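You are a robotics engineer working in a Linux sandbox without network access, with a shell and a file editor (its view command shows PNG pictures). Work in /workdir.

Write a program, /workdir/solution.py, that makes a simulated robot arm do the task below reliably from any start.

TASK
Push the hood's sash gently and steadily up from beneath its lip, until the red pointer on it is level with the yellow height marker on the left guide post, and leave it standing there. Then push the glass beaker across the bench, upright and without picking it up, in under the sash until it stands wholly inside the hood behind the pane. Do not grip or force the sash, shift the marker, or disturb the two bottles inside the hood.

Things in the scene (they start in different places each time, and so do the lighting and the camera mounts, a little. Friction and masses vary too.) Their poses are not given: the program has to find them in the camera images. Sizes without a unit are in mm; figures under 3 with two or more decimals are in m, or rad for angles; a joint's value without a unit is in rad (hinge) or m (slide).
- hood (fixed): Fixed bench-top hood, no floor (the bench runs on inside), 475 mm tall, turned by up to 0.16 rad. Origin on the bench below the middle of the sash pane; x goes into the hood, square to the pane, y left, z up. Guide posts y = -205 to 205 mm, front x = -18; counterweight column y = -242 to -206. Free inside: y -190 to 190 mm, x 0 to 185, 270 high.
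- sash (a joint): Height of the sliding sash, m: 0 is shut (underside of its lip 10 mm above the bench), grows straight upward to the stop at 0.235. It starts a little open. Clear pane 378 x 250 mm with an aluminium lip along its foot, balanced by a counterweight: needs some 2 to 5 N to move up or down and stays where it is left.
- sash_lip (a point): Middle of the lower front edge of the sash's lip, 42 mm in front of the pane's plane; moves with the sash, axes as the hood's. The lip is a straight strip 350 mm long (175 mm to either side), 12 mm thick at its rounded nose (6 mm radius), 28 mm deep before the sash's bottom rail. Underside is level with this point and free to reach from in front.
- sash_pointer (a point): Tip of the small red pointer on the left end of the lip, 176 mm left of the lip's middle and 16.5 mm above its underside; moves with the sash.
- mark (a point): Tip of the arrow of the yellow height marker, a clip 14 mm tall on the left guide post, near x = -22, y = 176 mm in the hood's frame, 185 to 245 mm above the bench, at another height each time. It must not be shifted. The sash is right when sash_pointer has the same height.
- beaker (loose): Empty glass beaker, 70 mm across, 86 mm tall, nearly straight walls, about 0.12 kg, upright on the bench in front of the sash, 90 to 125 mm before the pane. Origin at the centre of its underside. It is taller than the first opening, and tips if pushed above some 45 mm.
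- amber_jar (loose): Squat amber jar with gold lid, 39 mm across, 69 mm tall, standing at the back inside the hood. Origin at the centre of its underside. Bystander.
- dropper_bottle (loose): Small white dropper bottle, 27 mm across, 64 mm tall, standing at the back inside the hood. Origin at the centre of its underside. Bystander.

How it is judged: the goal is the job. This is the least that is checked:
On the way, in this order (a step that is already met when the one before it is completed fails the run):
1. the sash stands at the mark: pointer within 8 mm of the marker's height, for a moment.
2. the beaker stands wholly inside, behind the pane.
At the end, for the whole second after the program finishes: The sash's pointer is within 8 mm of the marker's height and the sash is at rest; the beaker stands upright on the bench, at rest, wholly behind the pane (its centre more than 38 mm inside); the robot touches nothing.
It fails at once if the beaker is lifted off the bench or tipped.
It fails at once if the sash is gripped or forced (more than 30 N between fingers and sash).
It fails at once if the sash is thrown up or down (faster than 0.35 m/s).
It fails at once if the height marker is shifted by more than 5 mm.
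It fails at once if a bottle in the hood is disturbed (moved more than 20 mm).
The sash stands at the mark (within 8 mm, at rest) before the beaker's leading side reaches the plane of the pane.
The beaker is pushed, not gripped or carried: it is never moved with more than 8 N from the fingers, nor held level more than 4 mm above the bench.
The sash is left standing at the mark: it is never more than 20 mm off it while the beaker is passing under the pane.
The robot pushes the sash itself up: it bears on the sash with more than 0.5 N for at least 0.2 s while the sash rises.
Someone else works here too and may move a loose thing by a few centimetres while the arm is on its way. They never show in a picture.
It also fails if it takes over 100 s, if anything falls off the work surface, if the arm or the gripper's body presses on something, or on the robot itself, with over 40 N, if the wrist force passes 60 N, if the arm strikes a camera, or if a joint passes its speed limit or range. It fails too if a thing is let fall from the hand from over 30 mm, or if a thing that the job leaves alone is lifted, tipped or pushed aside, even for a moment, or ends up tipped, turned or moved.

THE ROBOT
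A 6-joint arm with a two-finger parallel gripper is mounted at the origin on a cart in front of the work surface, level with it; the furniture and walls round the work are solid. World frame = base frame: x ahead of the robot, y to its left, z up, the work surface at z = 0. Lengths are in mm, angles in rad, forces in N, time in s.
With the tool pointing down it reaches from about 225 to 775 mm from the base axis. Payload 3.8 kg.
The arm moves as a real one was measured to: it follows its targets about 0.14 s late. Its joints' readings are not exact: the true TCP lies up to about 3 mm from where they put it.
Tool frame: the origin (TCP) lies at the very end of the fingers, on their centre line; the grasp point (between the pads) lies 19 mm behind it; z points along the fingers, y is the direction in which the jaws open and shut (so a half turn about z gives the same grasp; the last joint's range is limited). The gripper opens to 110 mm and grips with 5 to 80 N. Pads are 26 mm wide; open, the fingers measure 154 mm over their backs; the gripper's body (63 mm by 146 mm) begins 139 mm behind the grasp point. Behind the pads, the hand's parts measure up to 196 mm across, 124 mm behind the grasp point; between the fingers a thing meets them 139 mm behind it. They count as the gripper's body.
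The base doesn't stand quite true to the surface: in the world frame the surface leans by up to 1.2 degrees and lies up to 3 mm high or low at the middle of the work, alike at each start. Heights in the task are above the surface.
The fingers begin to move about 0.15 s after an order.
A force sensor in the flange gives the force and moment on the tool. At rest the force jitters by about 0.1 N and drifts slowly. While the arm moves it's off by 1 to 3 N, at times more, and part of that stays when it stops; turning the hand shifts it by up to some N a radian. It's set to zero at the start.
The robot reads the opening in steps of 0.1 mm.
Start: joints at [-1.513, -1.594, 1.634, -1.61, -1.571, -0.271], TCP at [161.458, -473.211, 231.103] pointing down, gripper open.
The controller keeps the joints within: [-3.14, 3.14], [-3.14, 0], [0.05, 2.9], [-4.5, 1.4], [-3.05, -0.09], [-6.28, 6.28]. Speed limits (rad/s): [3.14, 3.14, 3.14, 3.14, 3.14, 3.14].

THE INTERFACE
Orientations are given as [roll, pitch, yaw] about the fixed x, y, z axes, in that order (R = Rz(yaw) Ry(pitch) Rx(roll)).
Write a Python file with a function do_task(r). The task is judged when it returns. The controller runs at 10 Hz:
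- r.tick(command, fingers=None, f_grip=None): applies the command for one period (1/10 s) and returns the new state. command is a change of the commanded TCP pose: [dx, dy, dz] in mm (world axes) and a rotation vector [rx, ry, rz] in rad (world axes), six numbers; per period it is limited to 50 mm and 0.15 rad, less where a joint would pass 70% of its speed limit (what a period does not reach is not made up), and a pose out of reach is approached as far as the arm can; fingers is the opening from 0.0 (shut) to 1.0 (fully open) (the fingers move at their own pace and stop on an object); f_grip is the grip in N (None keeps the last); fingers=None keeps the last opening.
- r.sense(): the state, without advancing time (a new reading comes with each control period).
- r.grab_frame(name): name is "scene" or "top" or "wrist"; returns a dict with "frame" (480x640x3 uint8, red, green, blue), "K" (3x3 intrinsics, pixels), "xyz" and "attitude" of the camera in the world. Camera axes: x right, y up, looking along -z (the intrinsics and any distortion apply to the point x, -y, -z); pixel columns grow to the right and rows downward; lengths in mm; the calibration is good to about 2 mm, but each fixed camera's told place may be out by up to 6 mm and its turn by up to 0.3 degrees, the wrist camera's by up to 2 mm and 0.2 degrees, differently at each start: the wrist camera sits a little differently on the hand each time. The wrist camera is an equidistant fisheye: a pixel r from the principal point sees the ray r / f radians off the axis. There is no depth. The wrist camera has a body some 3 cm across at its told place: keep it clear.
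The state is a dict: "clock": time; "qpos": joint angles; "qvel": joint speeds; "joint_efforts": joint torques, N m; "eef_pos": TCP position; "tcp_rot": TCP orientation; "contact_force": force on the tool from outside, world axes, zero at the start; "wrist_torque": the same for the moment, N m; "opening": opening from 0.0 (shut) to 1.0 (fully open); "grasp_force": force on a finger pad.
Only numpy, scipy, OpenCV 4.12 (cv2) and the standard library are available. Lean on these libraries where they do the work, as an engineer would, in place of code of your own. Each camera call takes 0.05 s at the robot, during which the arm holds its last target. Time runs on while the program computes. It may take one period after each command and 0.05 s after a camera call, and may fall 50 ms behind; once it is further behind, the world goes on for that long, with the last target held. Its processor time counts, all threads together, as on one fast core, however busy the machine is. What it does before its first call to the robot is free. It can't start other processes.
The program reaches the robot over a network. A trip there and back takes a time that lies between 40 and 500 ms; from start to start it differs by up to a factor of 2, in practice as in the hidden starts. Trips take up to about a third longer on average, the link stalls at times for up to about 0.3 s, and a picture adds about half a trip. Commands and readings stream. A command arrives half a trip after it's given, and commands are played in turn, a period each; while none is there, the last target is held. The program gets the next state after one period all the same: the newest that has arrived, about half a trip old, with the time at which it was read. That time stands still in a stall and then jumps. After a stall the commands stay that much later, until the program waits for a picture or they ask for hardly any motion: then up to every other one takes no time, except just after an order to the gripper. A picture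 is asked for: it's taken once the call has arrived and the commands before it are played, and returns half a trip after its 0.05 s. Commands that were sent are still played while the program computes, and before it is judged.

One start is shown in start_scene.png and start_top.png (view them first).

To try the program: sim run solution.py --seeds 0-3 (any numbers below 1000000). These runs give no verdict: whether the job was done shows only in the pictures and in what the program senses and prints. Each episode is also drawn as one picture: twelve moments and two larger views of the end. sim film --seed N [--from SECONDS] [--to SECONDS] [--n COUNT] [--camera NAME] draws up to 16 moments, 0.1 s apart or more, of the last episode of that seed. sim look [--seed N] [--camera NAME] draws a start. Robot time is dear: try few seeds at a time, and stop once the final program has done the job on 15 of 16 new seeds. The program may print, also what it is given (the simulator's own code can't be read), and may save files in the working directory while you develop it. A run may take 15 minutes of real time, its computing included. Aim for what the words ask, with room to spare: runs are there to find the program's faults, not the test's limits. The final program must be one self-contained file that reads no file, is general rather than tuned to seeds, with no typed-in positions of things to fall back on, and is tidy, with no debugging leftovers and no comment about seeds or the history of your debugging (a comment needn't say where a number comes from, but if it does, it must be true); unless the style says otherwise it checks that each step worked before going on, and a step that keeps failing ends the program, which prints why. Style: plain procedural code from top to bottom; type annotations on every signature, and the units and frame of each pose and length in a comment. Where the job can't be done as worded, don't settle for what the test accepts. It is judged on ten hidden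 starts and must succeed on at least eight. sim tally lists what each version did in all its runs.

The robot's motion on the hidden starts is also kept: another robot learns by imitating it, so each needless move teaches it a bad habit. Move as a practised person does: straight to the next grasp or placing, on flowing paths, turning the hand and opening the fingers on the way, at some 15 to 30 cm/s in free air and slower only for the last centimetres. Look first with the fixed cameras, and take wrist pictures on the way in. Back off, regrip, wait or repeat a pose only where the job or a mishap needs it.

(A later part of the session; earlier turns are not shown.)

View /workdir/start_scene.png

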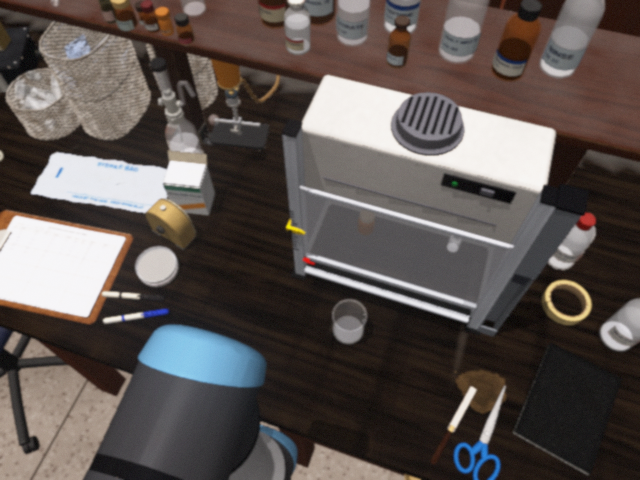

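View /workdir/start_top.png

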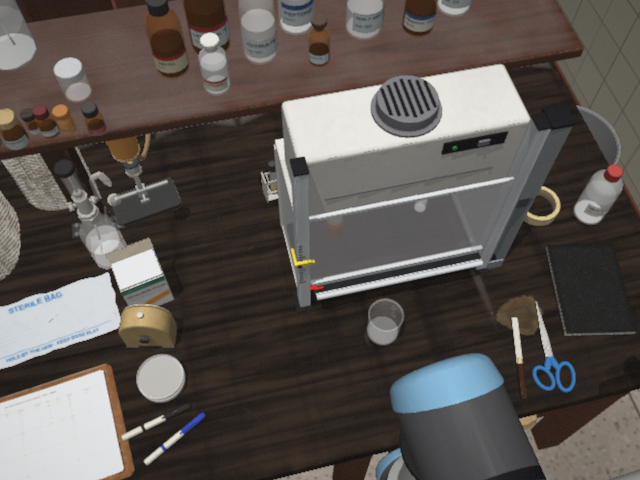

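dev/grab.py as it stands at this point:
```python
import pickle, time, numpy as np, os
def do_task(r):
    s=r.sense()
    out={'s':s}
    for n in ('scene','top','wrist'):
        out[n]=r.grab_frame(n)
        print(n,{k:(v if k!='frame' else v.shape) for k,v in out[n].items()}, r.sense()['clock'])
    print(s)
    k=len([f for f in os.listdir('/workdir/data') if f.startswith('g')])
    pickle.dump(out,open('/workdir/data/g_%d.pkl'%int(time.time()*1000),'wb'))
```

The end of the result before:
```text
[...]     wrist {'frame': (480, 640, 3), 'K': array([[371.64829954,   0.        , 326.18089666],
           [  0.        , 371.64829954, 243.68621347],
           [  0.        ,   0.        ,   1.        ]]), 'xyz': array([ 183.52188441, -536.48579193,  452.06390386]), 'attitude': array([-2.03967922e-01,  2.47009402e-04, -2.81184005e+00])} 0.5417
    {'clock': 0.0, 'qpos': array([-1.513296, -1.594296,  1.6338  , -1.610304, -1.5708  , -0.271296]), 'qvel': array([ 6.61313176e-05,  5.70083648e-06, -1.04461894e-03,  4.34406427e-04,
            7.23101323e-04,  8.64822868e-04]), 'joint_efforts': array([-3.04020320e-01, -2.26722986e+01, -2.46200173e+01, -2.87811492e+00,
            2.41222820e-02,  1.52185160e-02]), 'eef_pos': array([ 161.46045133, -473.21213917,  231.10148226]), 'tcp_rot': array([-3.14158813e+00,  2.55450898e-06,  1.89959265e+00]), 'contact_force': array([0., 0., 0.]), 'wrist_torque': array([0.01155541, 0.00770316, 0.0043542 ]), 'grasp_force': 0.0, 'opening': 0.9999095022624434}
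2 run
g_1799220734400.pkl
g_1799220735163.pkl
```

```bash
cd /workdir; cat > dev/common.py <<'E'
import pickle, glob, numpy as np, cv2
from scipy.spatial.transform import Rotation as Rot
def R_of(rpy): return Rot.from_euler('xyz',rpy).as_matrix()
def ray(c,uv,fish=False):
    K=c['K']; x=(uv[0]-K[0,2])/K[0,0]; y=(uv[1]-K[1,2])/K[1,1]
    if fish:
        t=np.hypot(x,y); d=np.array([x/t*np.sin(t),-y/t*np.sin(t),-np.cos(t)])
    else: d=np.array([x,-y,-1.])
    d=R_of(c['attitude'])@d
    return d/np.linalg.norm(d)
def proj(c,P,fish=False):
    p=(np.atleast_2d(P)-c['xyz'])@R_of(c['attitude']); K=c['K']
    x,y,z=p[:,0],-p[:,1],-p[:,2]
    if fish:
        r=np.hypot(x,y); s=np.arctan2(r,z)/r
    else: s=1/z
    return np.c_[K[0,0]*x*s+K[0,2],K[1,1]*y*s+K[1,2]]
def tri(os_,ds):
    A=sum(np.eye(3)-np.outer(d,d) for d in ds); b=sum((np.eye(3)-np.outer(d,d))@o for o,d in zip(os_,ds))
    p=np.linalg.solve(A,b)
    return p,[np.linalg.norm(np.cross(p-o,d)) for o,d in zip(os_,ds)]
def onz(c,uv,z,fish=False):
    d=ray(c,uv,fish); return c['xyz']+d*(z-c['xyz'][2])/d[2]
E
cat > dev/a.py <<'E'
from common import *
fs=sorted(glob.glob('/workdir/data/g_*'))
g=pickle.load(open(fs[0],'rb'))
ims=[]
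for n,(x0,y0) in (('scene',(260,150)),('top',(260,130))):
    im=g[n]['frame'][y0:y0+230,x0:x0+300,::-1]
    cv2.imwrite(f'/workdir/pics/z_{n}.png',cv2.resize(im,None,fx=4,fy=4,interpolation=cv2.INTER_CUBIC))
for nm,a,b in (('red',(308,261),(316,288)),('yel',(303,231),(313,262)),('bk',(348,328),(383,330))):
    print(nm,tri([g['scene']['xyz'],g['top']['xyz']],[ray(g['scene'],a),ray(g['top'],b)]))
s=g['s'];Rt=R_of(s['tcp_rot'])
print(Rt, Rt.T@(g['wrist']['xyz']-s['eef_pos']), Rt.T@R_of(g['wrist']['attitude']))
E
cd dev; python3 a.py
```

View /workdir/pics/z_scene.png

View /workdir/pics/z_top.png

```text
red (array([602.07972755,  78.43979467,  53.48044025]), [np.float64(22.992010476728197), np.float64(22.99201047672827)])
yel (array([592.96934292,  81.03904091, 186.28621115]), [np.float64(23.545470023521478), np.float64(23.545470023521382)])
bk (array([523.41763786, -38.93212436, -61.77114002]), [np.float64(31.17747676854055), np.float64(31.17747676854055)])
[[-3.22904068e-01  9.46431700e-01 -3.45604031e-06]
 [ 9.46431700e-01  3.22904068e-01 -3.87822857e-06]
 [-2.55450898e-06 -4.52320189e-06 -1.00000000e+00]] [ -67.00848169    0.44732028 -220.96225245] [[-9.56280025e-04 -9.79269547e-01 -2.02559224e-01]
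 [-9.99999511e-01  9.87407095e-04 -5.26174090e-05]
 [ 2.51535042e-04  2.02559075e-01 -9.79270013e-01]]
```

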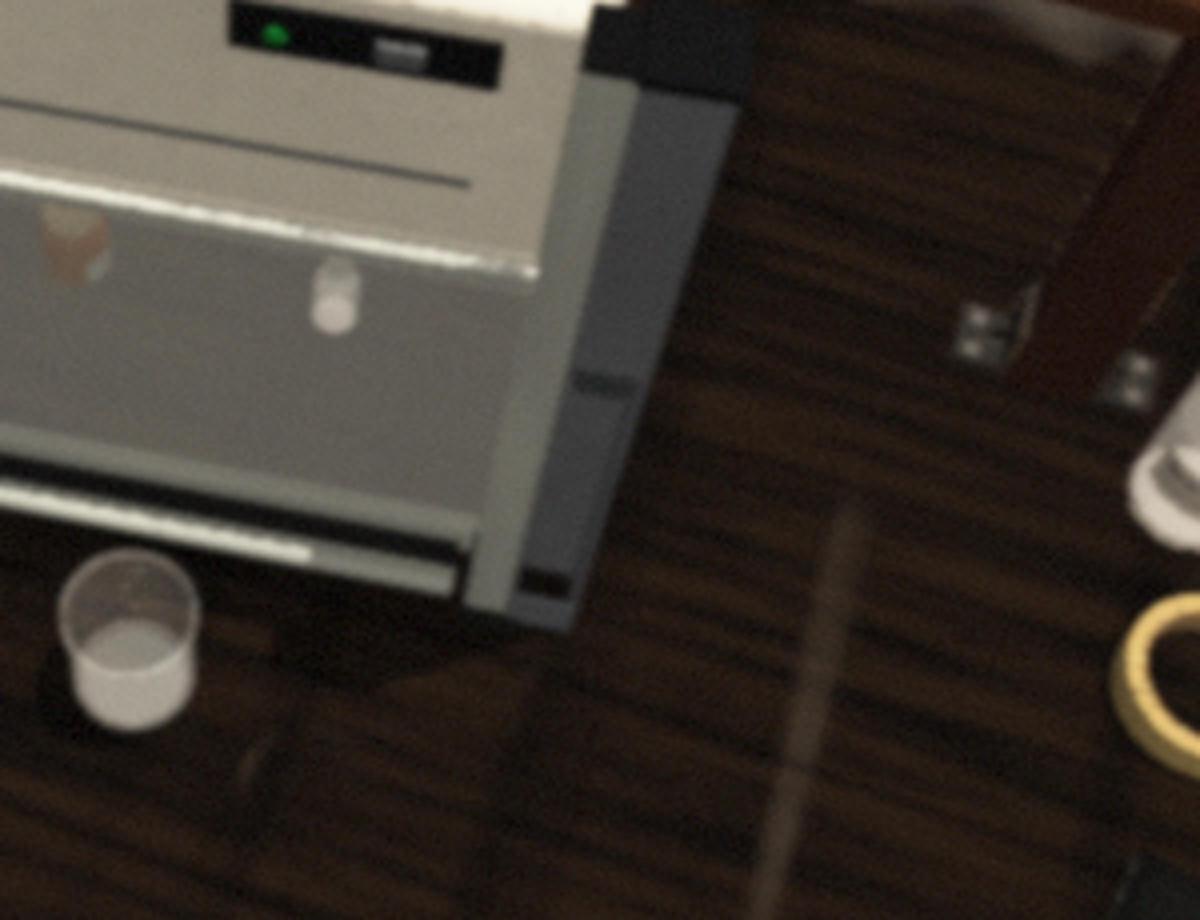

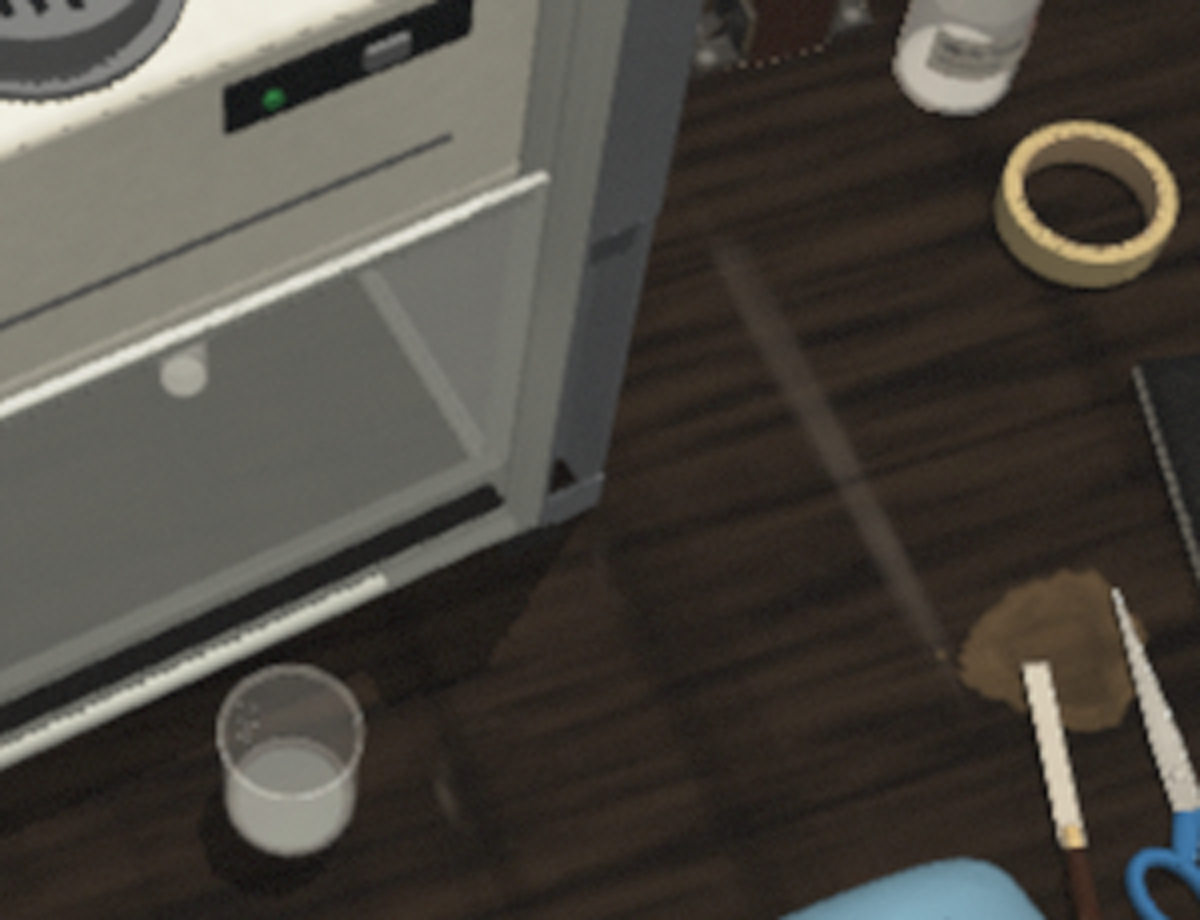

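```bash
cd /workdir; sed -i '/print/d' dev/grab.py; cat >> dev/grab.py <<'E'
    print(out['scene']['xyz'].round(1), r.sense()['clock'])
E
sim run dev/grab.py --seeds 2-11 | grep -v peaks; cat > dev/a.py <<'E'
from common import *
fs=sorted(glob.glob('/workdir/data/g_*'))
rows=[]
for n in ('scene','top'):
  ims=[pickle.load(open(f,'rb'))[n]['frame'][60:400,130:620,::-1] for f in fs]
  cv2.imwrite(f'/workdir/pics/m_{n}.png',np.vstack([np.hstack(ims[i:i+4]) for i in (0,4,8)]))
for f in fs: print(f,pickle.load(open(f,'rb'))['scene']['xyz'].round(1))
E
cd dev; python3 a.py
```

View /workdir/pics/m_scene.png

View /workdir/pics/m_top.png

```text
seed 2: ran (2.04 s)
  printed:
    [  77.2 -184.  1106.9] 0.675
seed 3: ran (1.86 s)
  printed:
    [  86.8 -172.4 1111.4] 0.5167
seed 4: ran (1.99 s)
  printed:
    [  93.3 -161.8 1123. ] 0.6333
seed 5: ran (1.87 s)
  printed:
    [  88.8 -155.9 1100.1] 0.5333
seed 6: ran (1.92 s)
  printed:
    [  99.6 -156.2 1124.2] 0.575
seed 7: ran (2.23 s)
  printed:
    [  67.9 -176.8 1095.4] 0.8417
seed 8: ran (1.86 s)
  printed:
    [  67.  -164.5 1118.8] 0.5167
seed 9: ran (2.09 s)
  printed:
    [  78.4 -151.4 1099.5] 0.725
seed 10: ran (2.13 s)
  printed:
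    [  68.7 -162.4 1097.6] 0.75
seed 11: ran (2.05 s)
  printed:
    [  69.2 -160.2 1119.7] 0.6833
10 run
/workdir/data/g_1799220734400.pkl [  98.1 -165.2 1101.3]
/workdir/data/g_1799220735163.pkl [  81.9 -183.6 1098.3]
/workdir/data/g_1799220779403.pkl [  86.8 -172.4 1111.4]
/workdir/data/g_1799220779965.pkl [  77.2 -184.  1106.9]
/workdir/data/g_1799220781041.pkl [  88.8 -155.9 1100.1]
/workdir/data/g_1799220781228.pkl [  93.3 -161.8 1123. ]
/workdir/data/g_1799220784072.pkl [  99.6 -156.2 1124.2]
/workdir/data/g_1799220785237.pkl [  67.9 -176.8 1095.4]
/workdir/data/g_1799220786002.pkl [  67.  -164.5 1118.8]
/workdir/data/g_1799220786429.pkl [  78.4 -151.4 1099.5]
/workdir/data/g_1799220788296.pkl [  68.7 -162.4 1097.6]
/workdir/data/g_1799220789278.pkl [  69.2 -160.2 1119.7]
```

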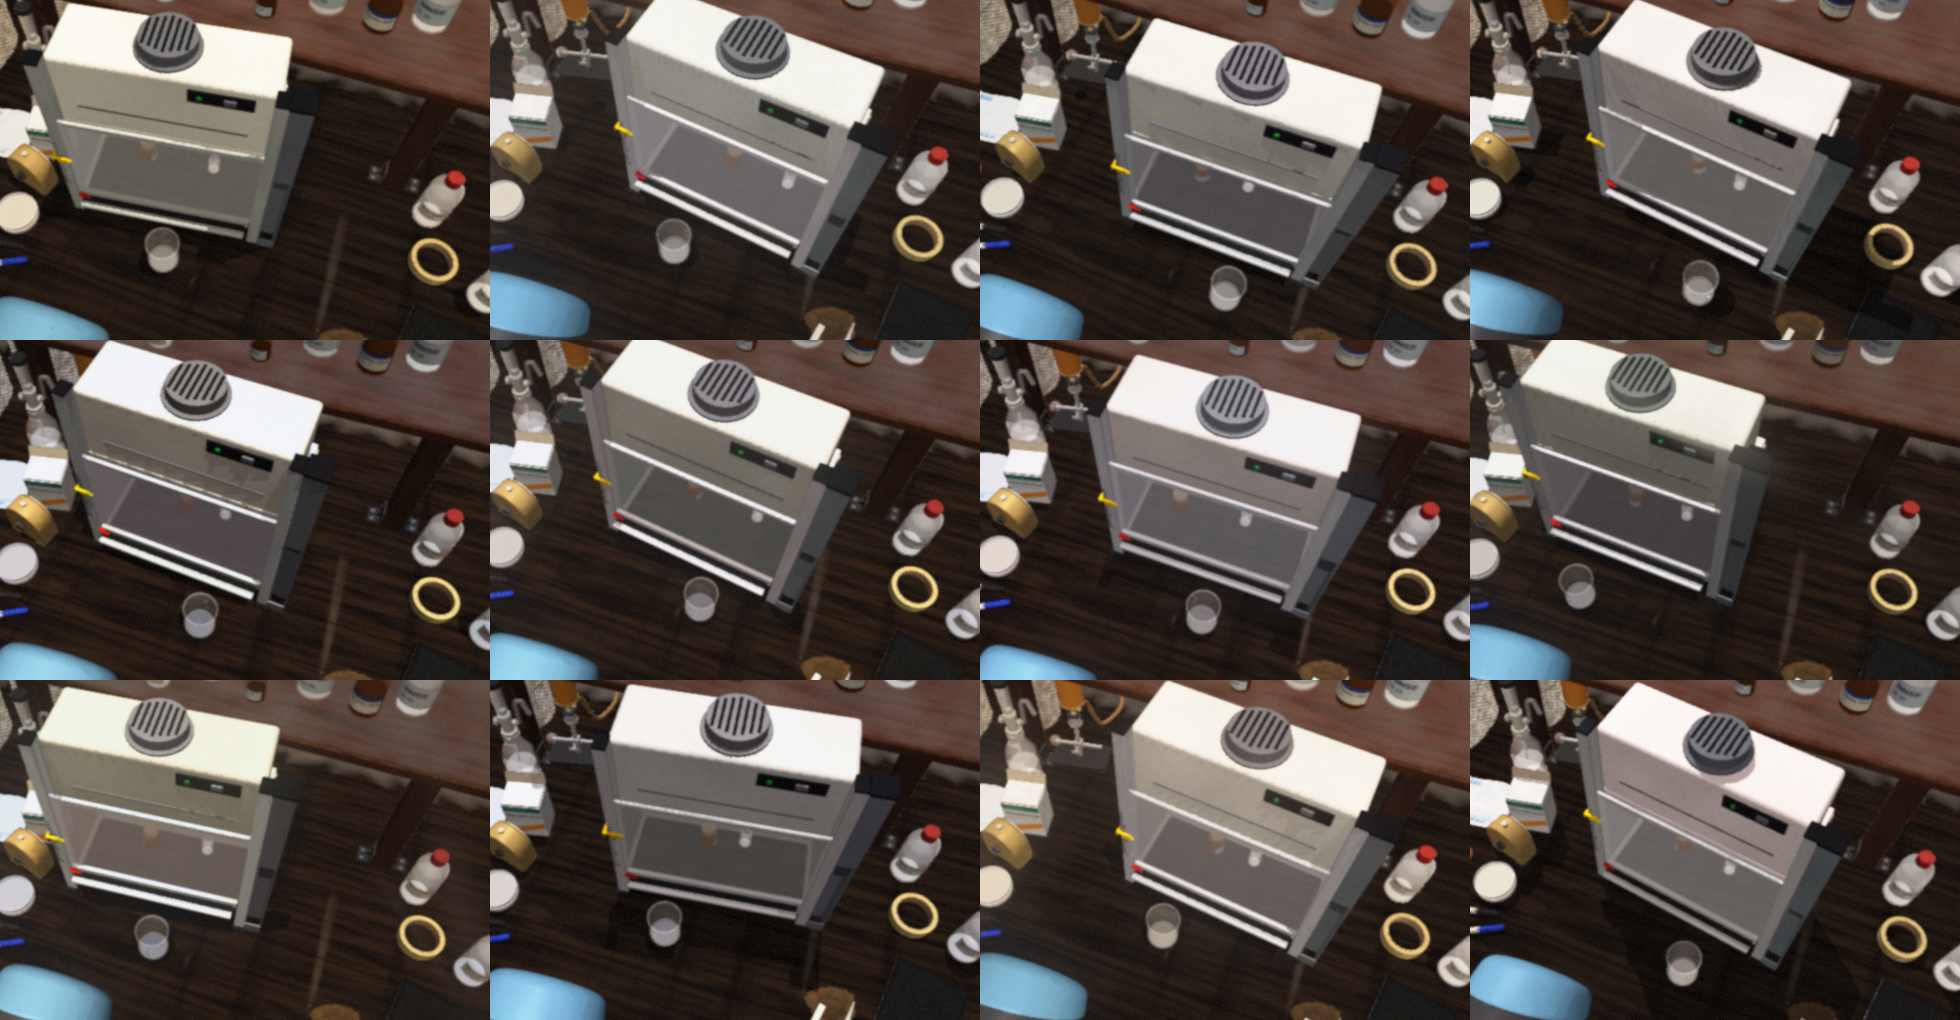

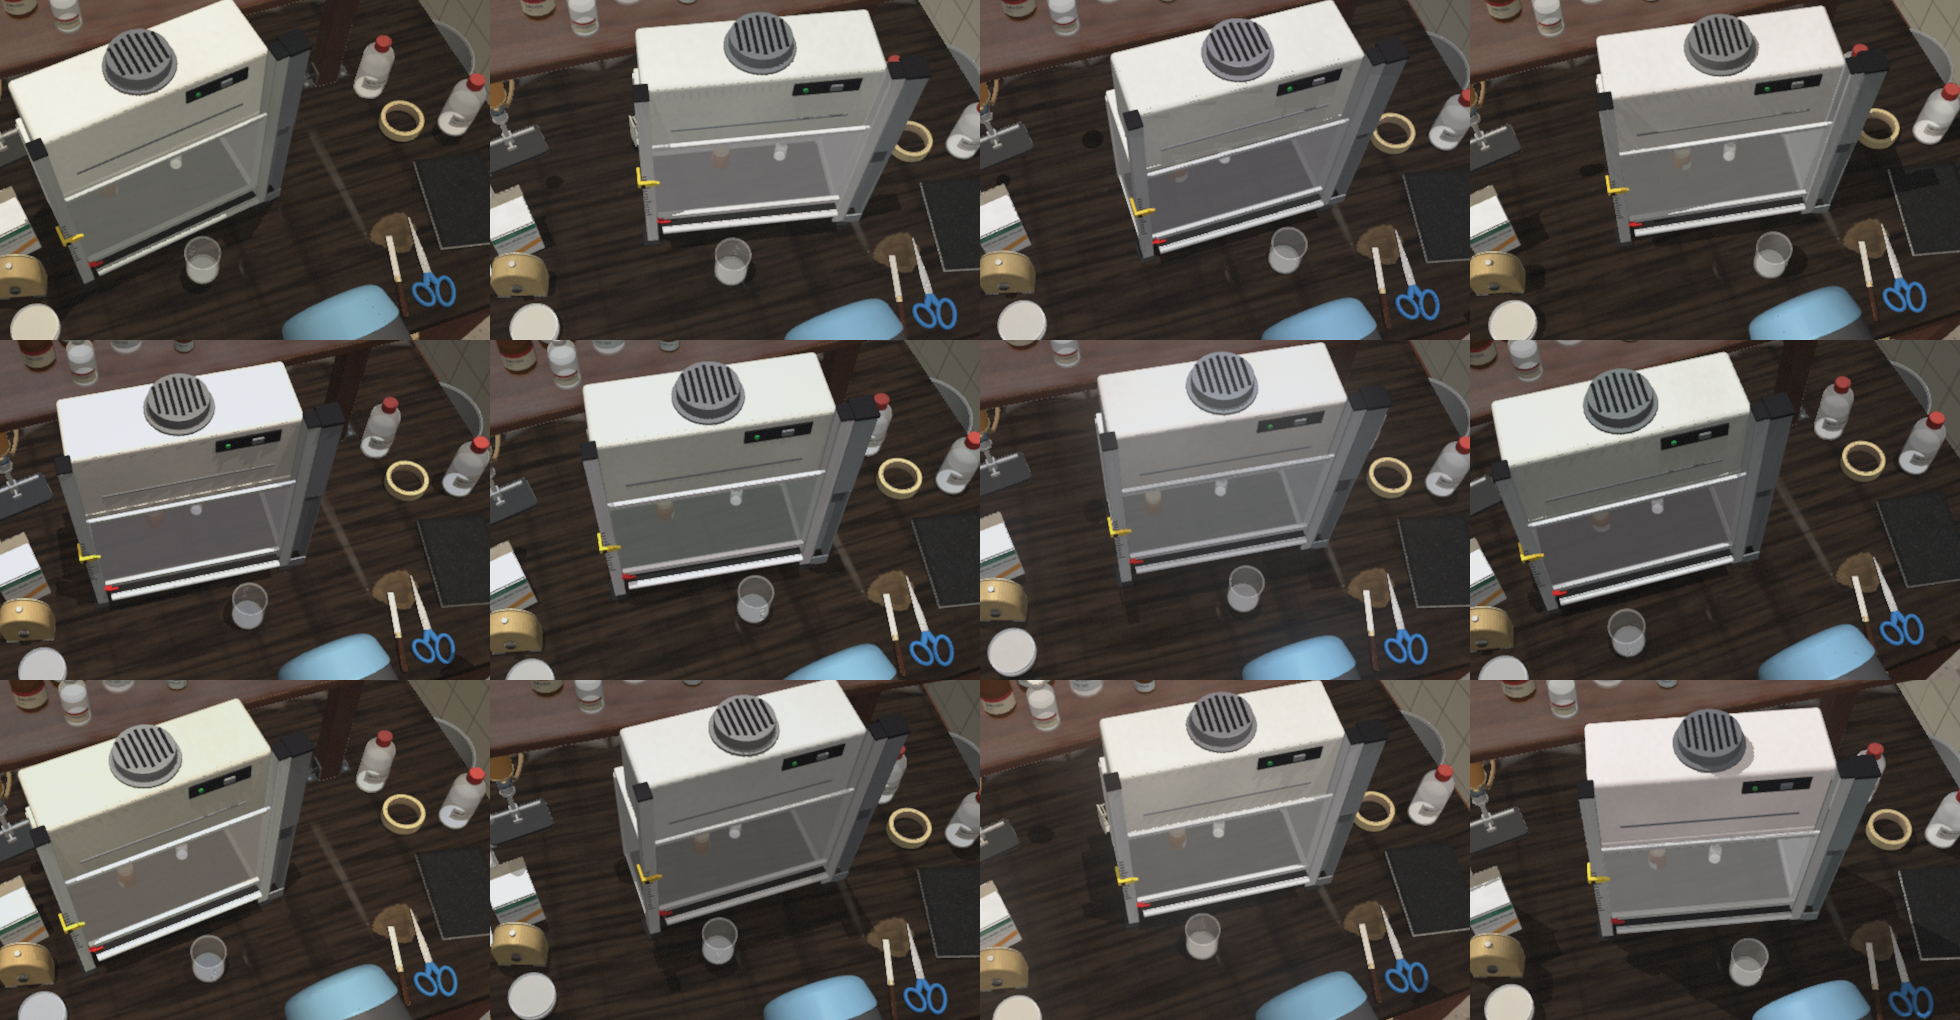

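```bash
cd /workdir/data; python3 - <<'E'
import glob,os
order=[1,0,3,2,5,4,6,7,8,9,10,11]
for f,s in zip(sorted(glob.glob('g_*')),order): os.rename(f,'s%02d.pkl'%s)
E
cd ../dev; cat > a.py <<'E'
from common import *
fs=sorted(glob.glob('/workdir/data/s*.pkl'))
def blobs(im,kind):
    h=cv2.cvtColor(im,cv2.COLOR_RGB2HSV); H,S,V=[h[...,i].astype(int) for i in range(3)]
    m={'r':((H<6)|(H>172))&(S>140)&(V>60),'y':(H>19)&(H<35)&(S>160)&(V>90),'g':(H>50)&(H<80)&(S>110)&(V>50)}[kind]
    n,l,st,c=cv2.connectedComponentsWithStats(m.astype(np.uint8))
    return [(c[i],st[i,4]) for i in range(1,n) if st[i,4]>=4]
crops=[]
for f in fs:
    g=pickle.load(open(f,'rb')); print(f)
    for k in 'ryg':
        for a,na in blobs(g['scene']['frame'],k):
            for b,nb in blobs(g['top']['frame'],k):
                p,e=tri([g['scene']['xyz'],g['top']['xyz']],[ray(g['scene'],a),ray(g['top'],b)])
                if e[0]<10 and 400<p[0]<800 and abs(p[1])<400 and -20<p[2]<500: 
                    print('  ',k,p.round(1),round(e[0],1),na,nb)
                    if k=='r' and len(crops)<8 and p[1]>0:
                        for n,q in (('scene',a),('top',b)):
                            x,y=int(q[0]),int(q[1]); crops.append(cv2.resize(g[n]['frame'][y-65:y+25,x-35:x+45,::-1],None,fx=6,fy=6,interpolation=cv2.INTER_CUBIC))
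cv2.imwrite('/workdir/pics/z.png',np.vstack([np.hstack(crops[:4]),np.hstack(crops[4:8])]))
E
python3 a.py
```

View /workdir/pics/z.png

```text
/workdir/data/s00.pkl
   r [609.7 119.5  94.1] 3.0 48 53
   y [619.5 145.7 245.2] 5.7 108 150
   g [ 607.  -126.4  422.4] 1.9 22 26
/workdir/data/s01.pkl
   r [562.8 272.7  62.4] 3.5 49 62
   y [567.  300.9 191.1] 0.6 106 159
   g [627.2  31.3 414.8] 3.4 24 23
   g [595.9 369.5 211.4] 1.7 5 34
   g [630.8 378.1 152.8] 0.6 5 34
/workdir/data/s02.pkl
   r [590.3 128.8  99.2] 4.2 55 54
   y [599.2 155.1 242.3] 7.0 113 148
   g [ 589.9 -114.1  433.2] 3.9 21 25
   g [589.1 362.  228.3] 9.2 4 28
   g [636.9 373.6 149.9] 5.7 21 28
/workdir/data/s03.pkl
   r [559.5 108.6  81. ] 0.4 57 53
   y [562.6 135.4 222. ] 2.5 121 124
   g [587.8 359.1 228.2] 5.8 4 22
   g [643.8 372.7 134. ] 1.5 24 22
   g [ 596.3 -130.1  432.6] 1.1 29 26
/workdir/data/s04.pkl
   r [609.1 173.5  88.5] 1.8 47 56
   y [616.1 200.4 214.7] 0.7 96 141
   g [609.2 -70.1 425.7] 3.7 19 26
/workdir/data/s05.pkl
   r [598.9 238.2  75.5] 1.4 58 59
   y [607.1 265.1 210.6] 0.7 104 128
   g [613.3  -6.  429. ] 3.2 23 24
   g [641.9 371.9 135.1] 0.0 24 26
/workdir/data/s06.pkl
   r [587.5 136.6 105.1] 1.1 53 53
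   y [592.7 163.9 233.7] 1.7 110 121
   g [ 606.5 -105.6  436.1] 0.6 16 6
/workdir/data/s07.pkl
   r [600.1 260.9  76.8] 2.9 58 60
   y [608.8 286.8 233.9] 4.4 88 151
   g [609.3  14.5 425.6] 2.0 20 27
/workdir/data/s08.pkl
   r [562.4 272.   95.9] 3.0 54 63
   y [566.1 301.9 209.9] 0.2 95 150
   g [610.5  33.2 433.3] 2.4 20 25
/workdir/data/s09.pkl
   r [572.7 123.2 101.3] 3.6 45 51
   y [575.9 149.7 251.2] 5.3 117 130
   g [ 629.9 -116.   424.5] 3.2 20 22
   g [634.9 372.7 154.4] 5.1 31 32
/workdir/data/s10.pkl
   r [610.7 109.8  90.5] 2.0 48 50
   y [615.6 135.4 205. ] 0.3 106 114
   g [ 613.  -135.5  430.3] 2.7 15 25
/workdir/data/s11.pkl
   r [588.5 170.1  70. ] 0.7 39 53
   y [597.9 197.2 239.8] 1.8 108 146
   g [645.  379.1 116.7] 0.1 27 29
   g [585.8 -74.5 421.2] 0.7 20 26
```

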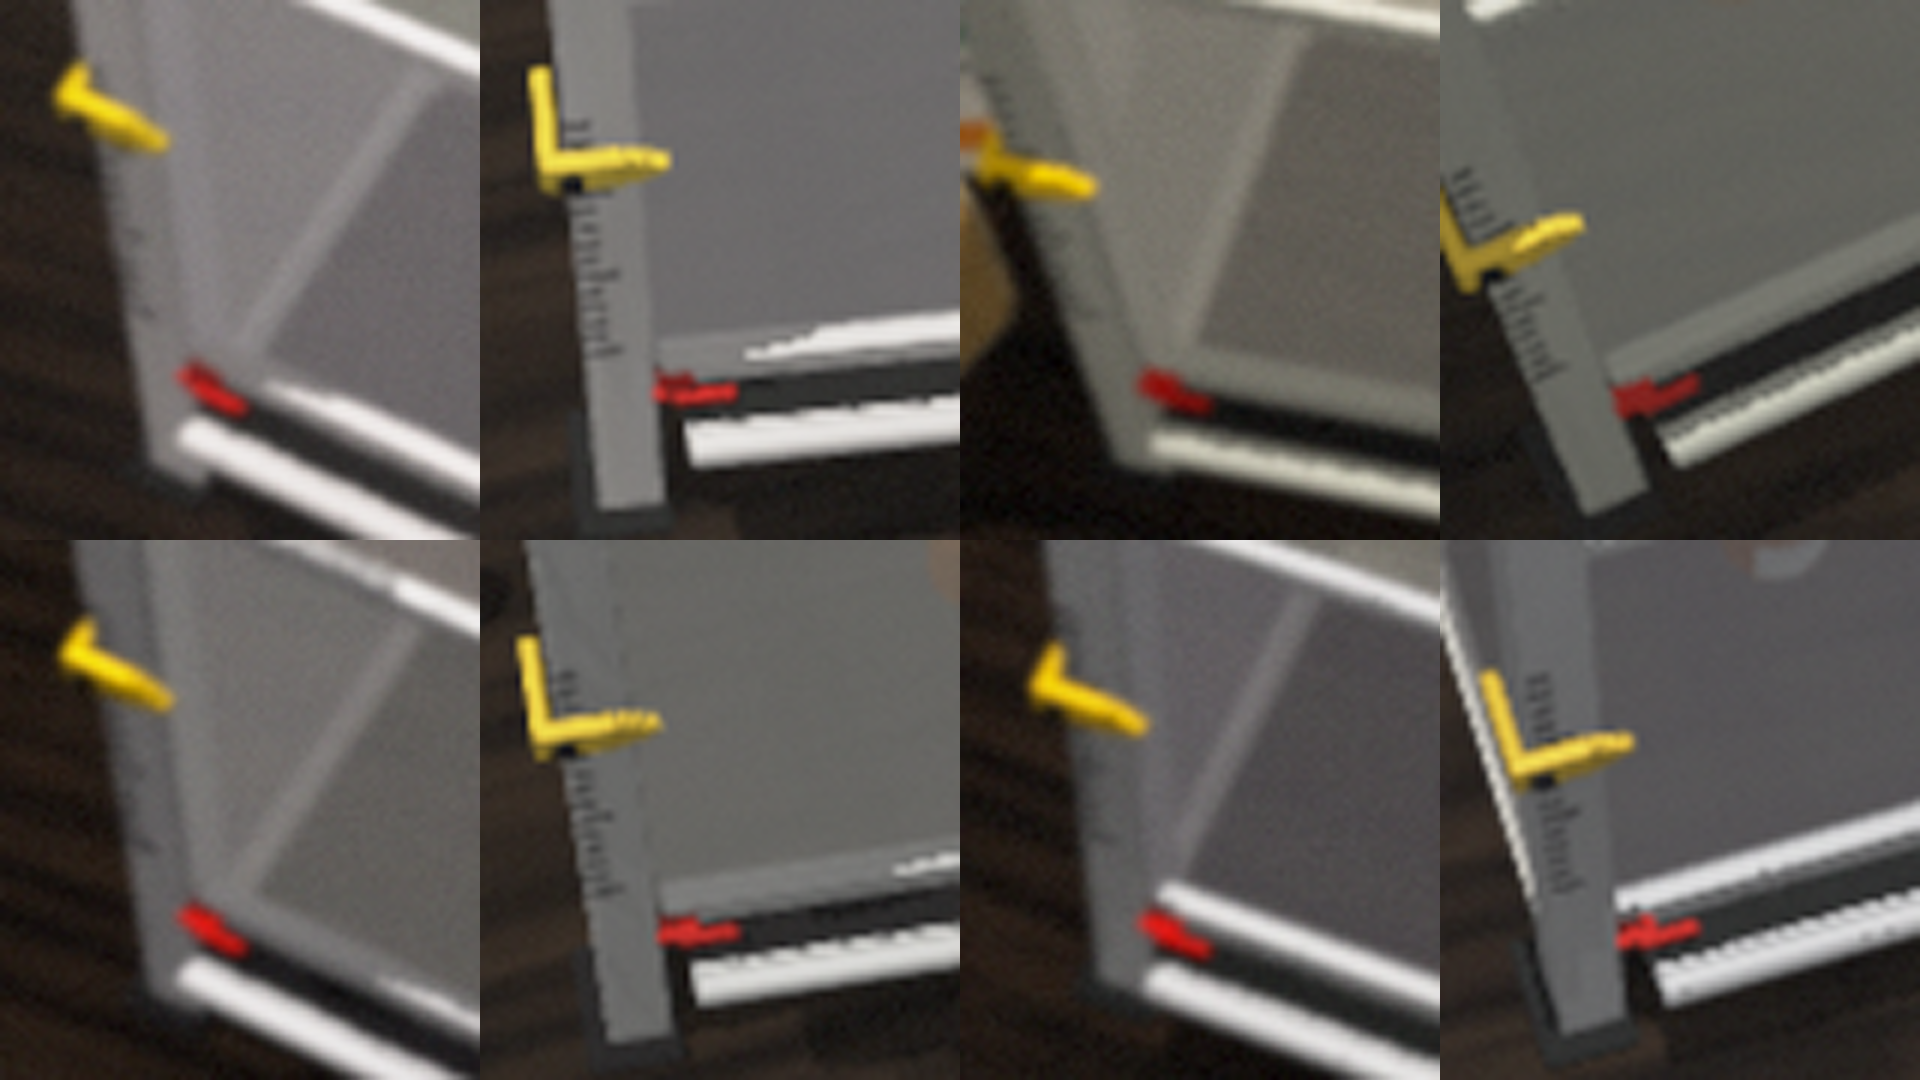

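```bash
cd /workdir/dev; cat > kin.py <<'E'
import numpy as np
from scipy.spatial.transform import Rotation as Rot
from scipy.optimize import least_squares
def T(p=(0,0,0),rv=(0,0,0)):
    M=np.eye(4); M[:3,:3]=Rot.from_rotvec(rv).as_matrix(); M[:3,3]=p; return M
h=np.pi/2
def links(q):
    a=T((0,0,162.5),(0,0,q[0]))
    b=a@T((0,138,0),(0,h+q[1],0))
    c=b@T((0,-131,425),(0,q[2],0))
    d=c@T((0,0,392.2),(0,h+q[3],0))
    e=d@T((0,126.3,0),(0,0,q[4]))
    f=e@T((0,0,99.7),(0,q[5],0))
    return a,b,c,d,e,f
Q0=np.array([-1.513308,-1.594308,1.633812,-1.610292,-1.5708,-0.27132])
P0=T((161.454,-473.205,231.1)); P0[:3,:3]=Rot.from_euler('xyz',[-np.pi,0,1.8996]).as_matrix()
TOOL=np.linalg.inv(links(Q0)[5])@P0
def fk(q): return links(q)[5]@TOOL
def ik(p,R,q0):
    def f(q):
        M=fk(q); return np.r_[M[:3,3]-p,300*Rot.from_matrix(M[:3,:3]@R.T).as_rotvec()]
    s=least_squares(f,q0,method='lm'); return s.x,np.abs(s.fun).max()
def hand(yaw,pitch):
    return Rot.from_euler('ZY',[yaw,np.pi/2+pitch]).as_matrix()
def caps(q):
    a,b,c,d,e,f=links(q); t=f@TOOL
    def C(M,p0,p1,r): return ((M@np.r_[p0,1])[:3],(M@np.r_[p1,1])[:3],r)
    return dict(base=C(np.eye(4),(0,0,0),(0,0,60),75),sh=C(a,(0,0,-100),(0,0,20),62),u0=C(b,(0,-100,0),(0,20,0),62),u1=C(b,(0,0,0),(0,0,400),54),
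     f1=C(c,(0,0,10),(0,0,390),42),w1=C(d,(0,-20,0),(0,120,0),44),w2=C(e,(0,0,-10),(0,0,110),44),w3=C(e,(0,-20,100),(0,60,100),44),
     g=C(t,(0,-45,-195),(0,45,-195),45))
def dist(A,B):
    s=np.linspace(0,1,25)[:,None]; a=A[0]+s*(A[1]-A[0]); b=B[0]+s*(B[1]-B[0])
    return np.linalg.norm(a[:,None]-b[None],axis=2).min()-A[2]-B[2]
def clear(q):
    c=caps(q); o=[(dist(c[i],c[j]),i+'-'+j) for i in ('base','sh','u0','u1') for j in ('w1','w2','w3','g')]+[(dist(c[i],c['f1']),i+'-f1') for i in ('base','sh','g')]
    o+=[(min(c[j][0][2],c[j][1][2])-c[j][2],j+'-floor') for j in ('w1','w2','w3','f1')]
    return min(o)
if __name__=='__main__':
    print(TOOL.round(2))
    for x,z in ((370,28),(400,28),(440,28),(490,110),(550,30),(550,200),(660,28)):
      for y,yaw in ((-170,0),(-170,.25),(0,-.16),(0,.16),(170,0)):
        q=np.array([-.4,-1.6,2.3,-2.3,-1.57,-.4]); s=''
        for pd in (80,70,60,50,40,30,20):
            q,e=ik(np.array([x,y,z]),hand(yaw,np.radians(pd)),q); c=clear(q)
            s+=f' {pd}:{c[0]:4.0f} q3={q[2]:.2f} q5={q[4]:.1f}'+('!' if e>1 else '|')
        print(x,y,z,yaw,s)
E
python3 kin.py
```

```text
[[-0.0000e+00 -1.0000e+00 -0.0000e+00 -6.5000e-01]
 [ 0.0000e+00 -0.0000e+00  1.0000e+00  3.4079e+02]
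 [-1.0000e+00  0.0000e+00  0.0000e+00  2.8000e-01]
 [ 0.0000e+00  0.0000e+00  0.0000e+00  1.0000e+00]]
370 -170 28 0  80: 143 q3=2.40 q5=-1.4| 70: 114 q3=2.54 q5=-1.3| 60:  69 q3=2.68 q5=-1.1| 50:  24 q3=2.79 q5=-0.9| 40:  -8 q3=2.87 q5=-0.7| 30: -22 q3=2.91 q5=-0.6| 20: -30 q3=2.94 q5=-0.7|
370 -170 28 0.25  80: 141 q3=2.37 q5=-1.4| 70: 132 q3=2.49 q5=-1.2| 60: 100 q3=2.58 q5=-1.0| 50:  75 q3=2.66 q5=-0.9| 40:  56 q3=2.71 q5=-0.8| 30:  39 q3=2.73 q5=-0.7| 20:  37 q3=2.72 q5=-0.7|
370 0 28 -0.16  80: 120 q3=2.50 q5=-1.5| 70:  73 q3=2.66 q5=-1.5| 60:   8 q3=2.83 q5=-1.4| 50: -55 q3=2.99 q5=-1.2| 40:-144 q3=2.93 q5=-0.9! 30:-294 q3=2.99 q5=-1.0! 20:-171 q3=2.88 q5=-1.2!
370 0 28 0.16  80: 129 q3=2.49 q5=-1.5| 70:  78 q3=2.65 q5=-1.3| 60:  20 q3=2.80 q5=-1.1| 50: -13 q3=2.88 q5=-0.9| 40: -50 q3=2.74 q5=-0.9! 30: -72 q3=2.81 q5=-1.0! 20:-100 q3=2.94 q5=-1.2!
370 170 28 0  80: 106 q3=2.41 q5=-1.6| 70: 103 q3=2.56 q5=-1.6| 60:  56 q3=2.71 q5=-1.7| 50:   7 q3=2.85 q5=-1.7| 40: -27 q3=2.95 q5=-1.8| 30: -81 q3=2.93 q5=-1.9| 20: -65 q3=2.82 q5=-2.0|
400 -170 28 0  80: 142 q3=2.34 q5=-1.4| 70: 130 q3=2.49 q5=-1.3| 60:  82 q3=2.63 q5=-1.1| 50:  35 q3=2.77 q5=-0.9| 40:  -9 q3=2.88 q5=-0.7| 30: -36 q3=2.95 q5=-0.6| 20: -38 q3=2.97 q5=-0.5|
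400 -170 28 0.25  80: 142 q3=2.32 q5=-1.4| 70: 146 q3=2.44 q5=-1.2| 60: 112 q3=2.55 q5=-1.1| 50:  82 q3=2.64 q5=-0.9| 40:  60 q3=2.70 q5=-0.7| 30:  50 q3=2.73 q5=-0.6| 20:  56 q3=2.72 q5=-0.5|
400 0 28 -0.16  80: 119 q3=2.44 q5=-1.5| 70:  93 q3=2.60 q5=-1.5| 60:  33 q3=2.77 q5=-1.4| 50: -37 q3=2.95 q5=-1.3| 40: -93 q3=3.14 q5=-1.0! 30: -91 q3=3.31 q5=-0.8! 20:-100 q3=3.40 q5=-0.9!
400 0 28 0.16  80: 135 q3=2.43 q5=-1.5| 70:  96 q3=2.59 q5=-1.3| 60:  38 q3=2.76 q5=-1.2| 50: -24 q3=2.91 q5=-0.9| 40: -33 q3=2.93 q5=-0.7| 30: -78 q3=2.83 q5=-0.8! 20:-100 q3=2.94 q5=-0.9!
400 170 28 0  80: 106 q3=2.35 q5=-1.6| 70: 103 q3=2.51 q5=-1.6| 60:  76 q3=2.66 q5=-1.6| 50:  29 q3=2.79 q5=-1.7| 40:  -4 q3=2.89 q5=-1.7| 30: -53 q3=2.89 q5=-1.8| 20: -52 q3=2.79 q5=-1.9|
440 -170 28 0  80: 140 q3=2.26 q5=-1.5| 70: 153 q3=2.41 q5=-1.3| 60: 106 q3=2.57 q5=-1.1| 50:  56 q3=2.71 q5=-0.9| 40:   8 q3=2.84 q5=-0.7| 30: -33 q3=2.95 q5=-0.5| 20: -56 q3=3.01 q5=-0.4|
440 -170 28 0.25  80: 143 q3=2.23 q5=-1.4| 70: 154 q3=2.36 q5=-1.3| 60: 132 q3=2.48 q5=-1.1| 50:  98 q3=2.59 q5=-0.9| 40:  69 q3=2.67 q5=-0.7| 30:  51 q3=2.73 q5=-0.5| 20:  52 q3=2.73 q5=-0.4|
440 0 28 -0.16  80: 117 q3=2.35 q5=-1.5| 70: 121 q3=2.52 q5=-1.5| 60:  66 q3=2.68 q5=-1.4| 50:   6 q3=2.85 q5=-1.4| 40: -50 q3=3.01 q5=-1.3| 30: -93 q3=3.04 q5=-1.1| 20:-193 q3=2.88 q5=-0.7|
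440 0 28 0.16  80: 133 q3=2.34 q5=-1.5| 70: 124 q3=2.51 q5=-1.4| 60:  68 q3=2.68 q5=-1.2| 50:   6 q3=2.85 q5=-1.0| 40: -60 q3=3.02 q5=-0.8| 30: -93 q3=3.14 q5=-0.5! 20:-105 q3=3.31 q5=-0.6|
440 170 28 0  80: 106 q3=2.26 q5=-1.6| 70: 104 q3=2.42 q5=-1.6| 60: 101 q3=2.57 q5=-1.6| 50:  60 q3=2.71 q5=-1.7| 40:  30 q3=2.80 q5=-1.7| 30: -15 q3=2.81 q5=-1.8| 20: -28 q3=2.74 q5=-1.8|
490 -170 110 0  80: 138 q3=2.01 q5=-1.5| 70: 150 q3=2.18 q5=-1.3| 60: 162 q3=2.34 q5=-1.2| 50: 128 q3=2.50 q5=-1.0| 40:  79 q3=2.64 q5=-0.8| 30:  33 q3=2.78 q5=-0.6| 20:  -2 q3=2.87 q5=-0.4|
490 -170 110 0.25  80: 143 q3=1.99 q5=-1.4| 70: 154 q3=2.13 q5=-1.3| 60: 164 q3=2.27 q5=-1.1| 50: 159 q3=2.39 q5=-0.9| 40: 125 q3=2.51 q5=-0.7| 30:  95 q3=2.60 q5=-0.5| 20:  75 q3=2.66 q5=-0.4|
490 0 110 -0.16  80: 115 q3=2.09 q5=-1.5| 70: 118 q3=2.27 q5=-1.5| 60: 122 q3=2.44 q5=-1.5| 50:  93 q3=2.60 q5=-1.4| 40:  40 q3=2.76 q5=-1.4| 30:  -6 q3=2.89 q5=-1.3| 20: -71 q3=2.93 q5=-1.2|
490 0 110 0.16  80: 131 q3=2.09 q5=-1.5| 70: 141 q3=2.26 q5=-1.4| 60: 148 q3=2.43 q5=-1.3| 50:  95 q3=2.60 q5=-1.1| 40:  38 q3=2.76 q5=-0.9| 30: -22 q3=2.92 q5=-0.7| 20: -68 q3=3.07 q5=-0.5|
490 170 110 0  80: 107 q3=2.02 q5=-1.6| 70: 105 q3=2.19 q5=-1.6| 60: 103 q3=2.35 q5=-1.6| 50: 100 q3=2.50 q5=-1.7| 40:  86 q3=2.63 q5=-1.7| 30:  59 q3=2.72 q5=-1.7| 20:  16 q3=2.74 q5=-1.8|
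550 -170 30 0  80: 135 q3=1.99 q5=-1.5| 70: 146 q3=2.16 q5=-1.4| 60: 157 q3=2.32 q5=-1.2| 50: 139 q3=2.47 q5=-1.1| 40: 104 q3=2.58 q5=-0.9| 30:  84 q3=2.65 q5=-0.7| 20:  18 q3=2.63 q5=-0.6|
550 -170 30 0.25  80: 143 q3=1.97 q5=-1.4| 70: 154 q3=2.12 q5=-1.3| 60: 165 q3=2.26 q5=-1.1| 50: 163 q3=2.38 q5=-0.9| 40: 134 q3=2.48 q5=-0.7| 30: 113 q3=2.55 q5=-0.6| 20:  68 q3=2.58 q5=-0.4|
550 0 30 -0.16  80: 114 q3=2.07 q5=-1.6| 70: 116 q3=2.25 q5=-1.5| 60: 118 q3=2.41 q5=-1.5| 50: 114 q3=2.55 q5=-1.5| 40:  81 q3=2.66 q5=-1.4| 30:  37 q3=2.70 q5=-1.4| 20:  -0 q3=2.66 q5=-1.4|
550 0 30 0.16  80: 129 q3=2.07 q5=-1.5| 70: 138 q3=2.24 q5=-1.4| 60: 148 q3=2.41 q5=-1.3| 50: 110 q3=2.56 q5=-1.2| 40:  71 q3=2.68 q5=-1.0| 30:  51 q3=2.75 q5=-0.8| 20:  10 q3=2.71 q5=-0.7|
550 170 30 0  80: 107 q3=2.00 q5=-1.6| 70: 105 q3=2.17 q5=-1.6| 60: 103 q3=2.32 q5=-1.6| 50: 101 q3=2.45 q5=-1.6| 40:  98 q3=2.54 q5=-1.7| 30:  61 q3=2.58 q5=-1.7| 20:  -1 q3=2.54 q5=-1.7|
550 -170 200 0  80: 135 q3=1.70 q5=-1.5| 70: 146 q3=1.88 q5=-1.4| 60: 157 q3=2.06 q5=-1.2| 50: 169 q3=2.23 q5=-1.1| 40: 160 q3=2.39 q5=-0.9| 30: 117 q3=2.53 q5=-0.7| 20:  84 q3=2.64 q5=-0.6|
550 -170 200 0.25  80: 143 q3=1.68 q5=-1.4| 70: 154 q3=1.84 q5=-1.3| 60: 165 q3=1.99 q5=-1.1| 50: 174 q3=2.14 q5=-0.9| 40: 181 q3=2.28 q5=-0.7| 30: 156 q3=2.40 q5=-0.6| 20: 124 q3=2.51 q5=-0.4|
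550 0 200 -0.16  80: 113 q3=1.77 q5=-1.6| 70: 116 q3=1.96 q5=-1.5| 60: 118 q3=2.14 q5=-1.5| 50: 121 q3=2.32 q5=-1.5| 40: 124 q3=2.48 q5=-1.4| 30:  91 q3=2.62 q5=-1.4| 20:  60 q3=2.72 q5=-1.4|
550 0 200 0.16  80: 129 q3=1.77 q5=-1.5| 70: 138 q3=1.96 q5=-1.4| 60: 148 q3=2.14 q5=-1.3| 50: 159 q3=2.31 q5=-1.2| 40: 134 q3=2.48 q5=-1.0| 30:  85 q3=2.63 q5=-0.8| 20:  45 q3=2.75 q5=-0.7|
550 170 200 0  80: 107 q3=1.71 q5=-1.6| 70: 105 q3=1.89 q5=-1.6| 60: 104 q3=2.07 q5=-1.6| 50: 102 q3=2.24 q5=-1.6| 40:  99 q3=2.39 q5=-1.7| 30:  96 q3=2.51 q5=-1.7| 20:  94 q3=2.59 q5=-1.7|
660 -170 28 0  80: 130 q3=1.69 q5=-1.5| 70: 139 q3=1.88 q5=-1.4| 60: 149 q3=2.04 q5=-1.3| 50: 158 q3=2.19 q5=-1.2| 40: 130 q3=2.29 q5=-1.0| 30:  69 q3=2.34 q5=-0.9| 20:   4 q3=2.32 q5=-0.8|
660 -170 28 0.25  80: 141 q3=1.67 q5=-1.5| 70: 152 q3=1.84 q5=-1.3| 60: 163 q3=1.99 q5=-1.2| 50: 173 q3=2.12 q5=-1.0| 40: 148 q3=2.22 q5=-0.8| 30:  89 q3=2.27 q5=-0.7| 20:  22 q3=2.26 q5=-0.5|
660 0 28 -0.16  80: 112 q3=1.76 q5=-1.6| 70: 113 q3=1.95 q5=-1.6| 60: 114 q3=2.11 q5=-1.5| 50: 115 q3=2.25 q5=-1.5| 40: 115 q3=2.35 q5=-1.5| 30:  59 q3=2.39 q5=-1.5| 20:  -3 q3=2.37 q5=-1.5|
660 0 28 0.16  80: 127 q3=1.76 q5=-1.5| 70: 134 q3=1.95 q5=-1.4| 60: 142 q3=2.12 q5=-1.3| 50: 150 q3=2.26 q5=-1.2| 40: 126 q3=2.36 q5=-1.1| 30:  65 q3=2.42 q5=-1.0| 20:   1 q3=2.40 q5=-0.9|
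660 170 28 0  80: 108 q3=1.69 q5=-1.6| 70: 106 q3=1.88 q5=-1.6| 60: 105 q3=2.04 q5=-1.6| 50: 103 q3=2.17 q5=-1.6| 40: 101 q3=2.27 q5=-1.6| 30:  59 q3=2.31 q5=-1.7| 20:  -3 q3=2.29 q5=-1.7|
```

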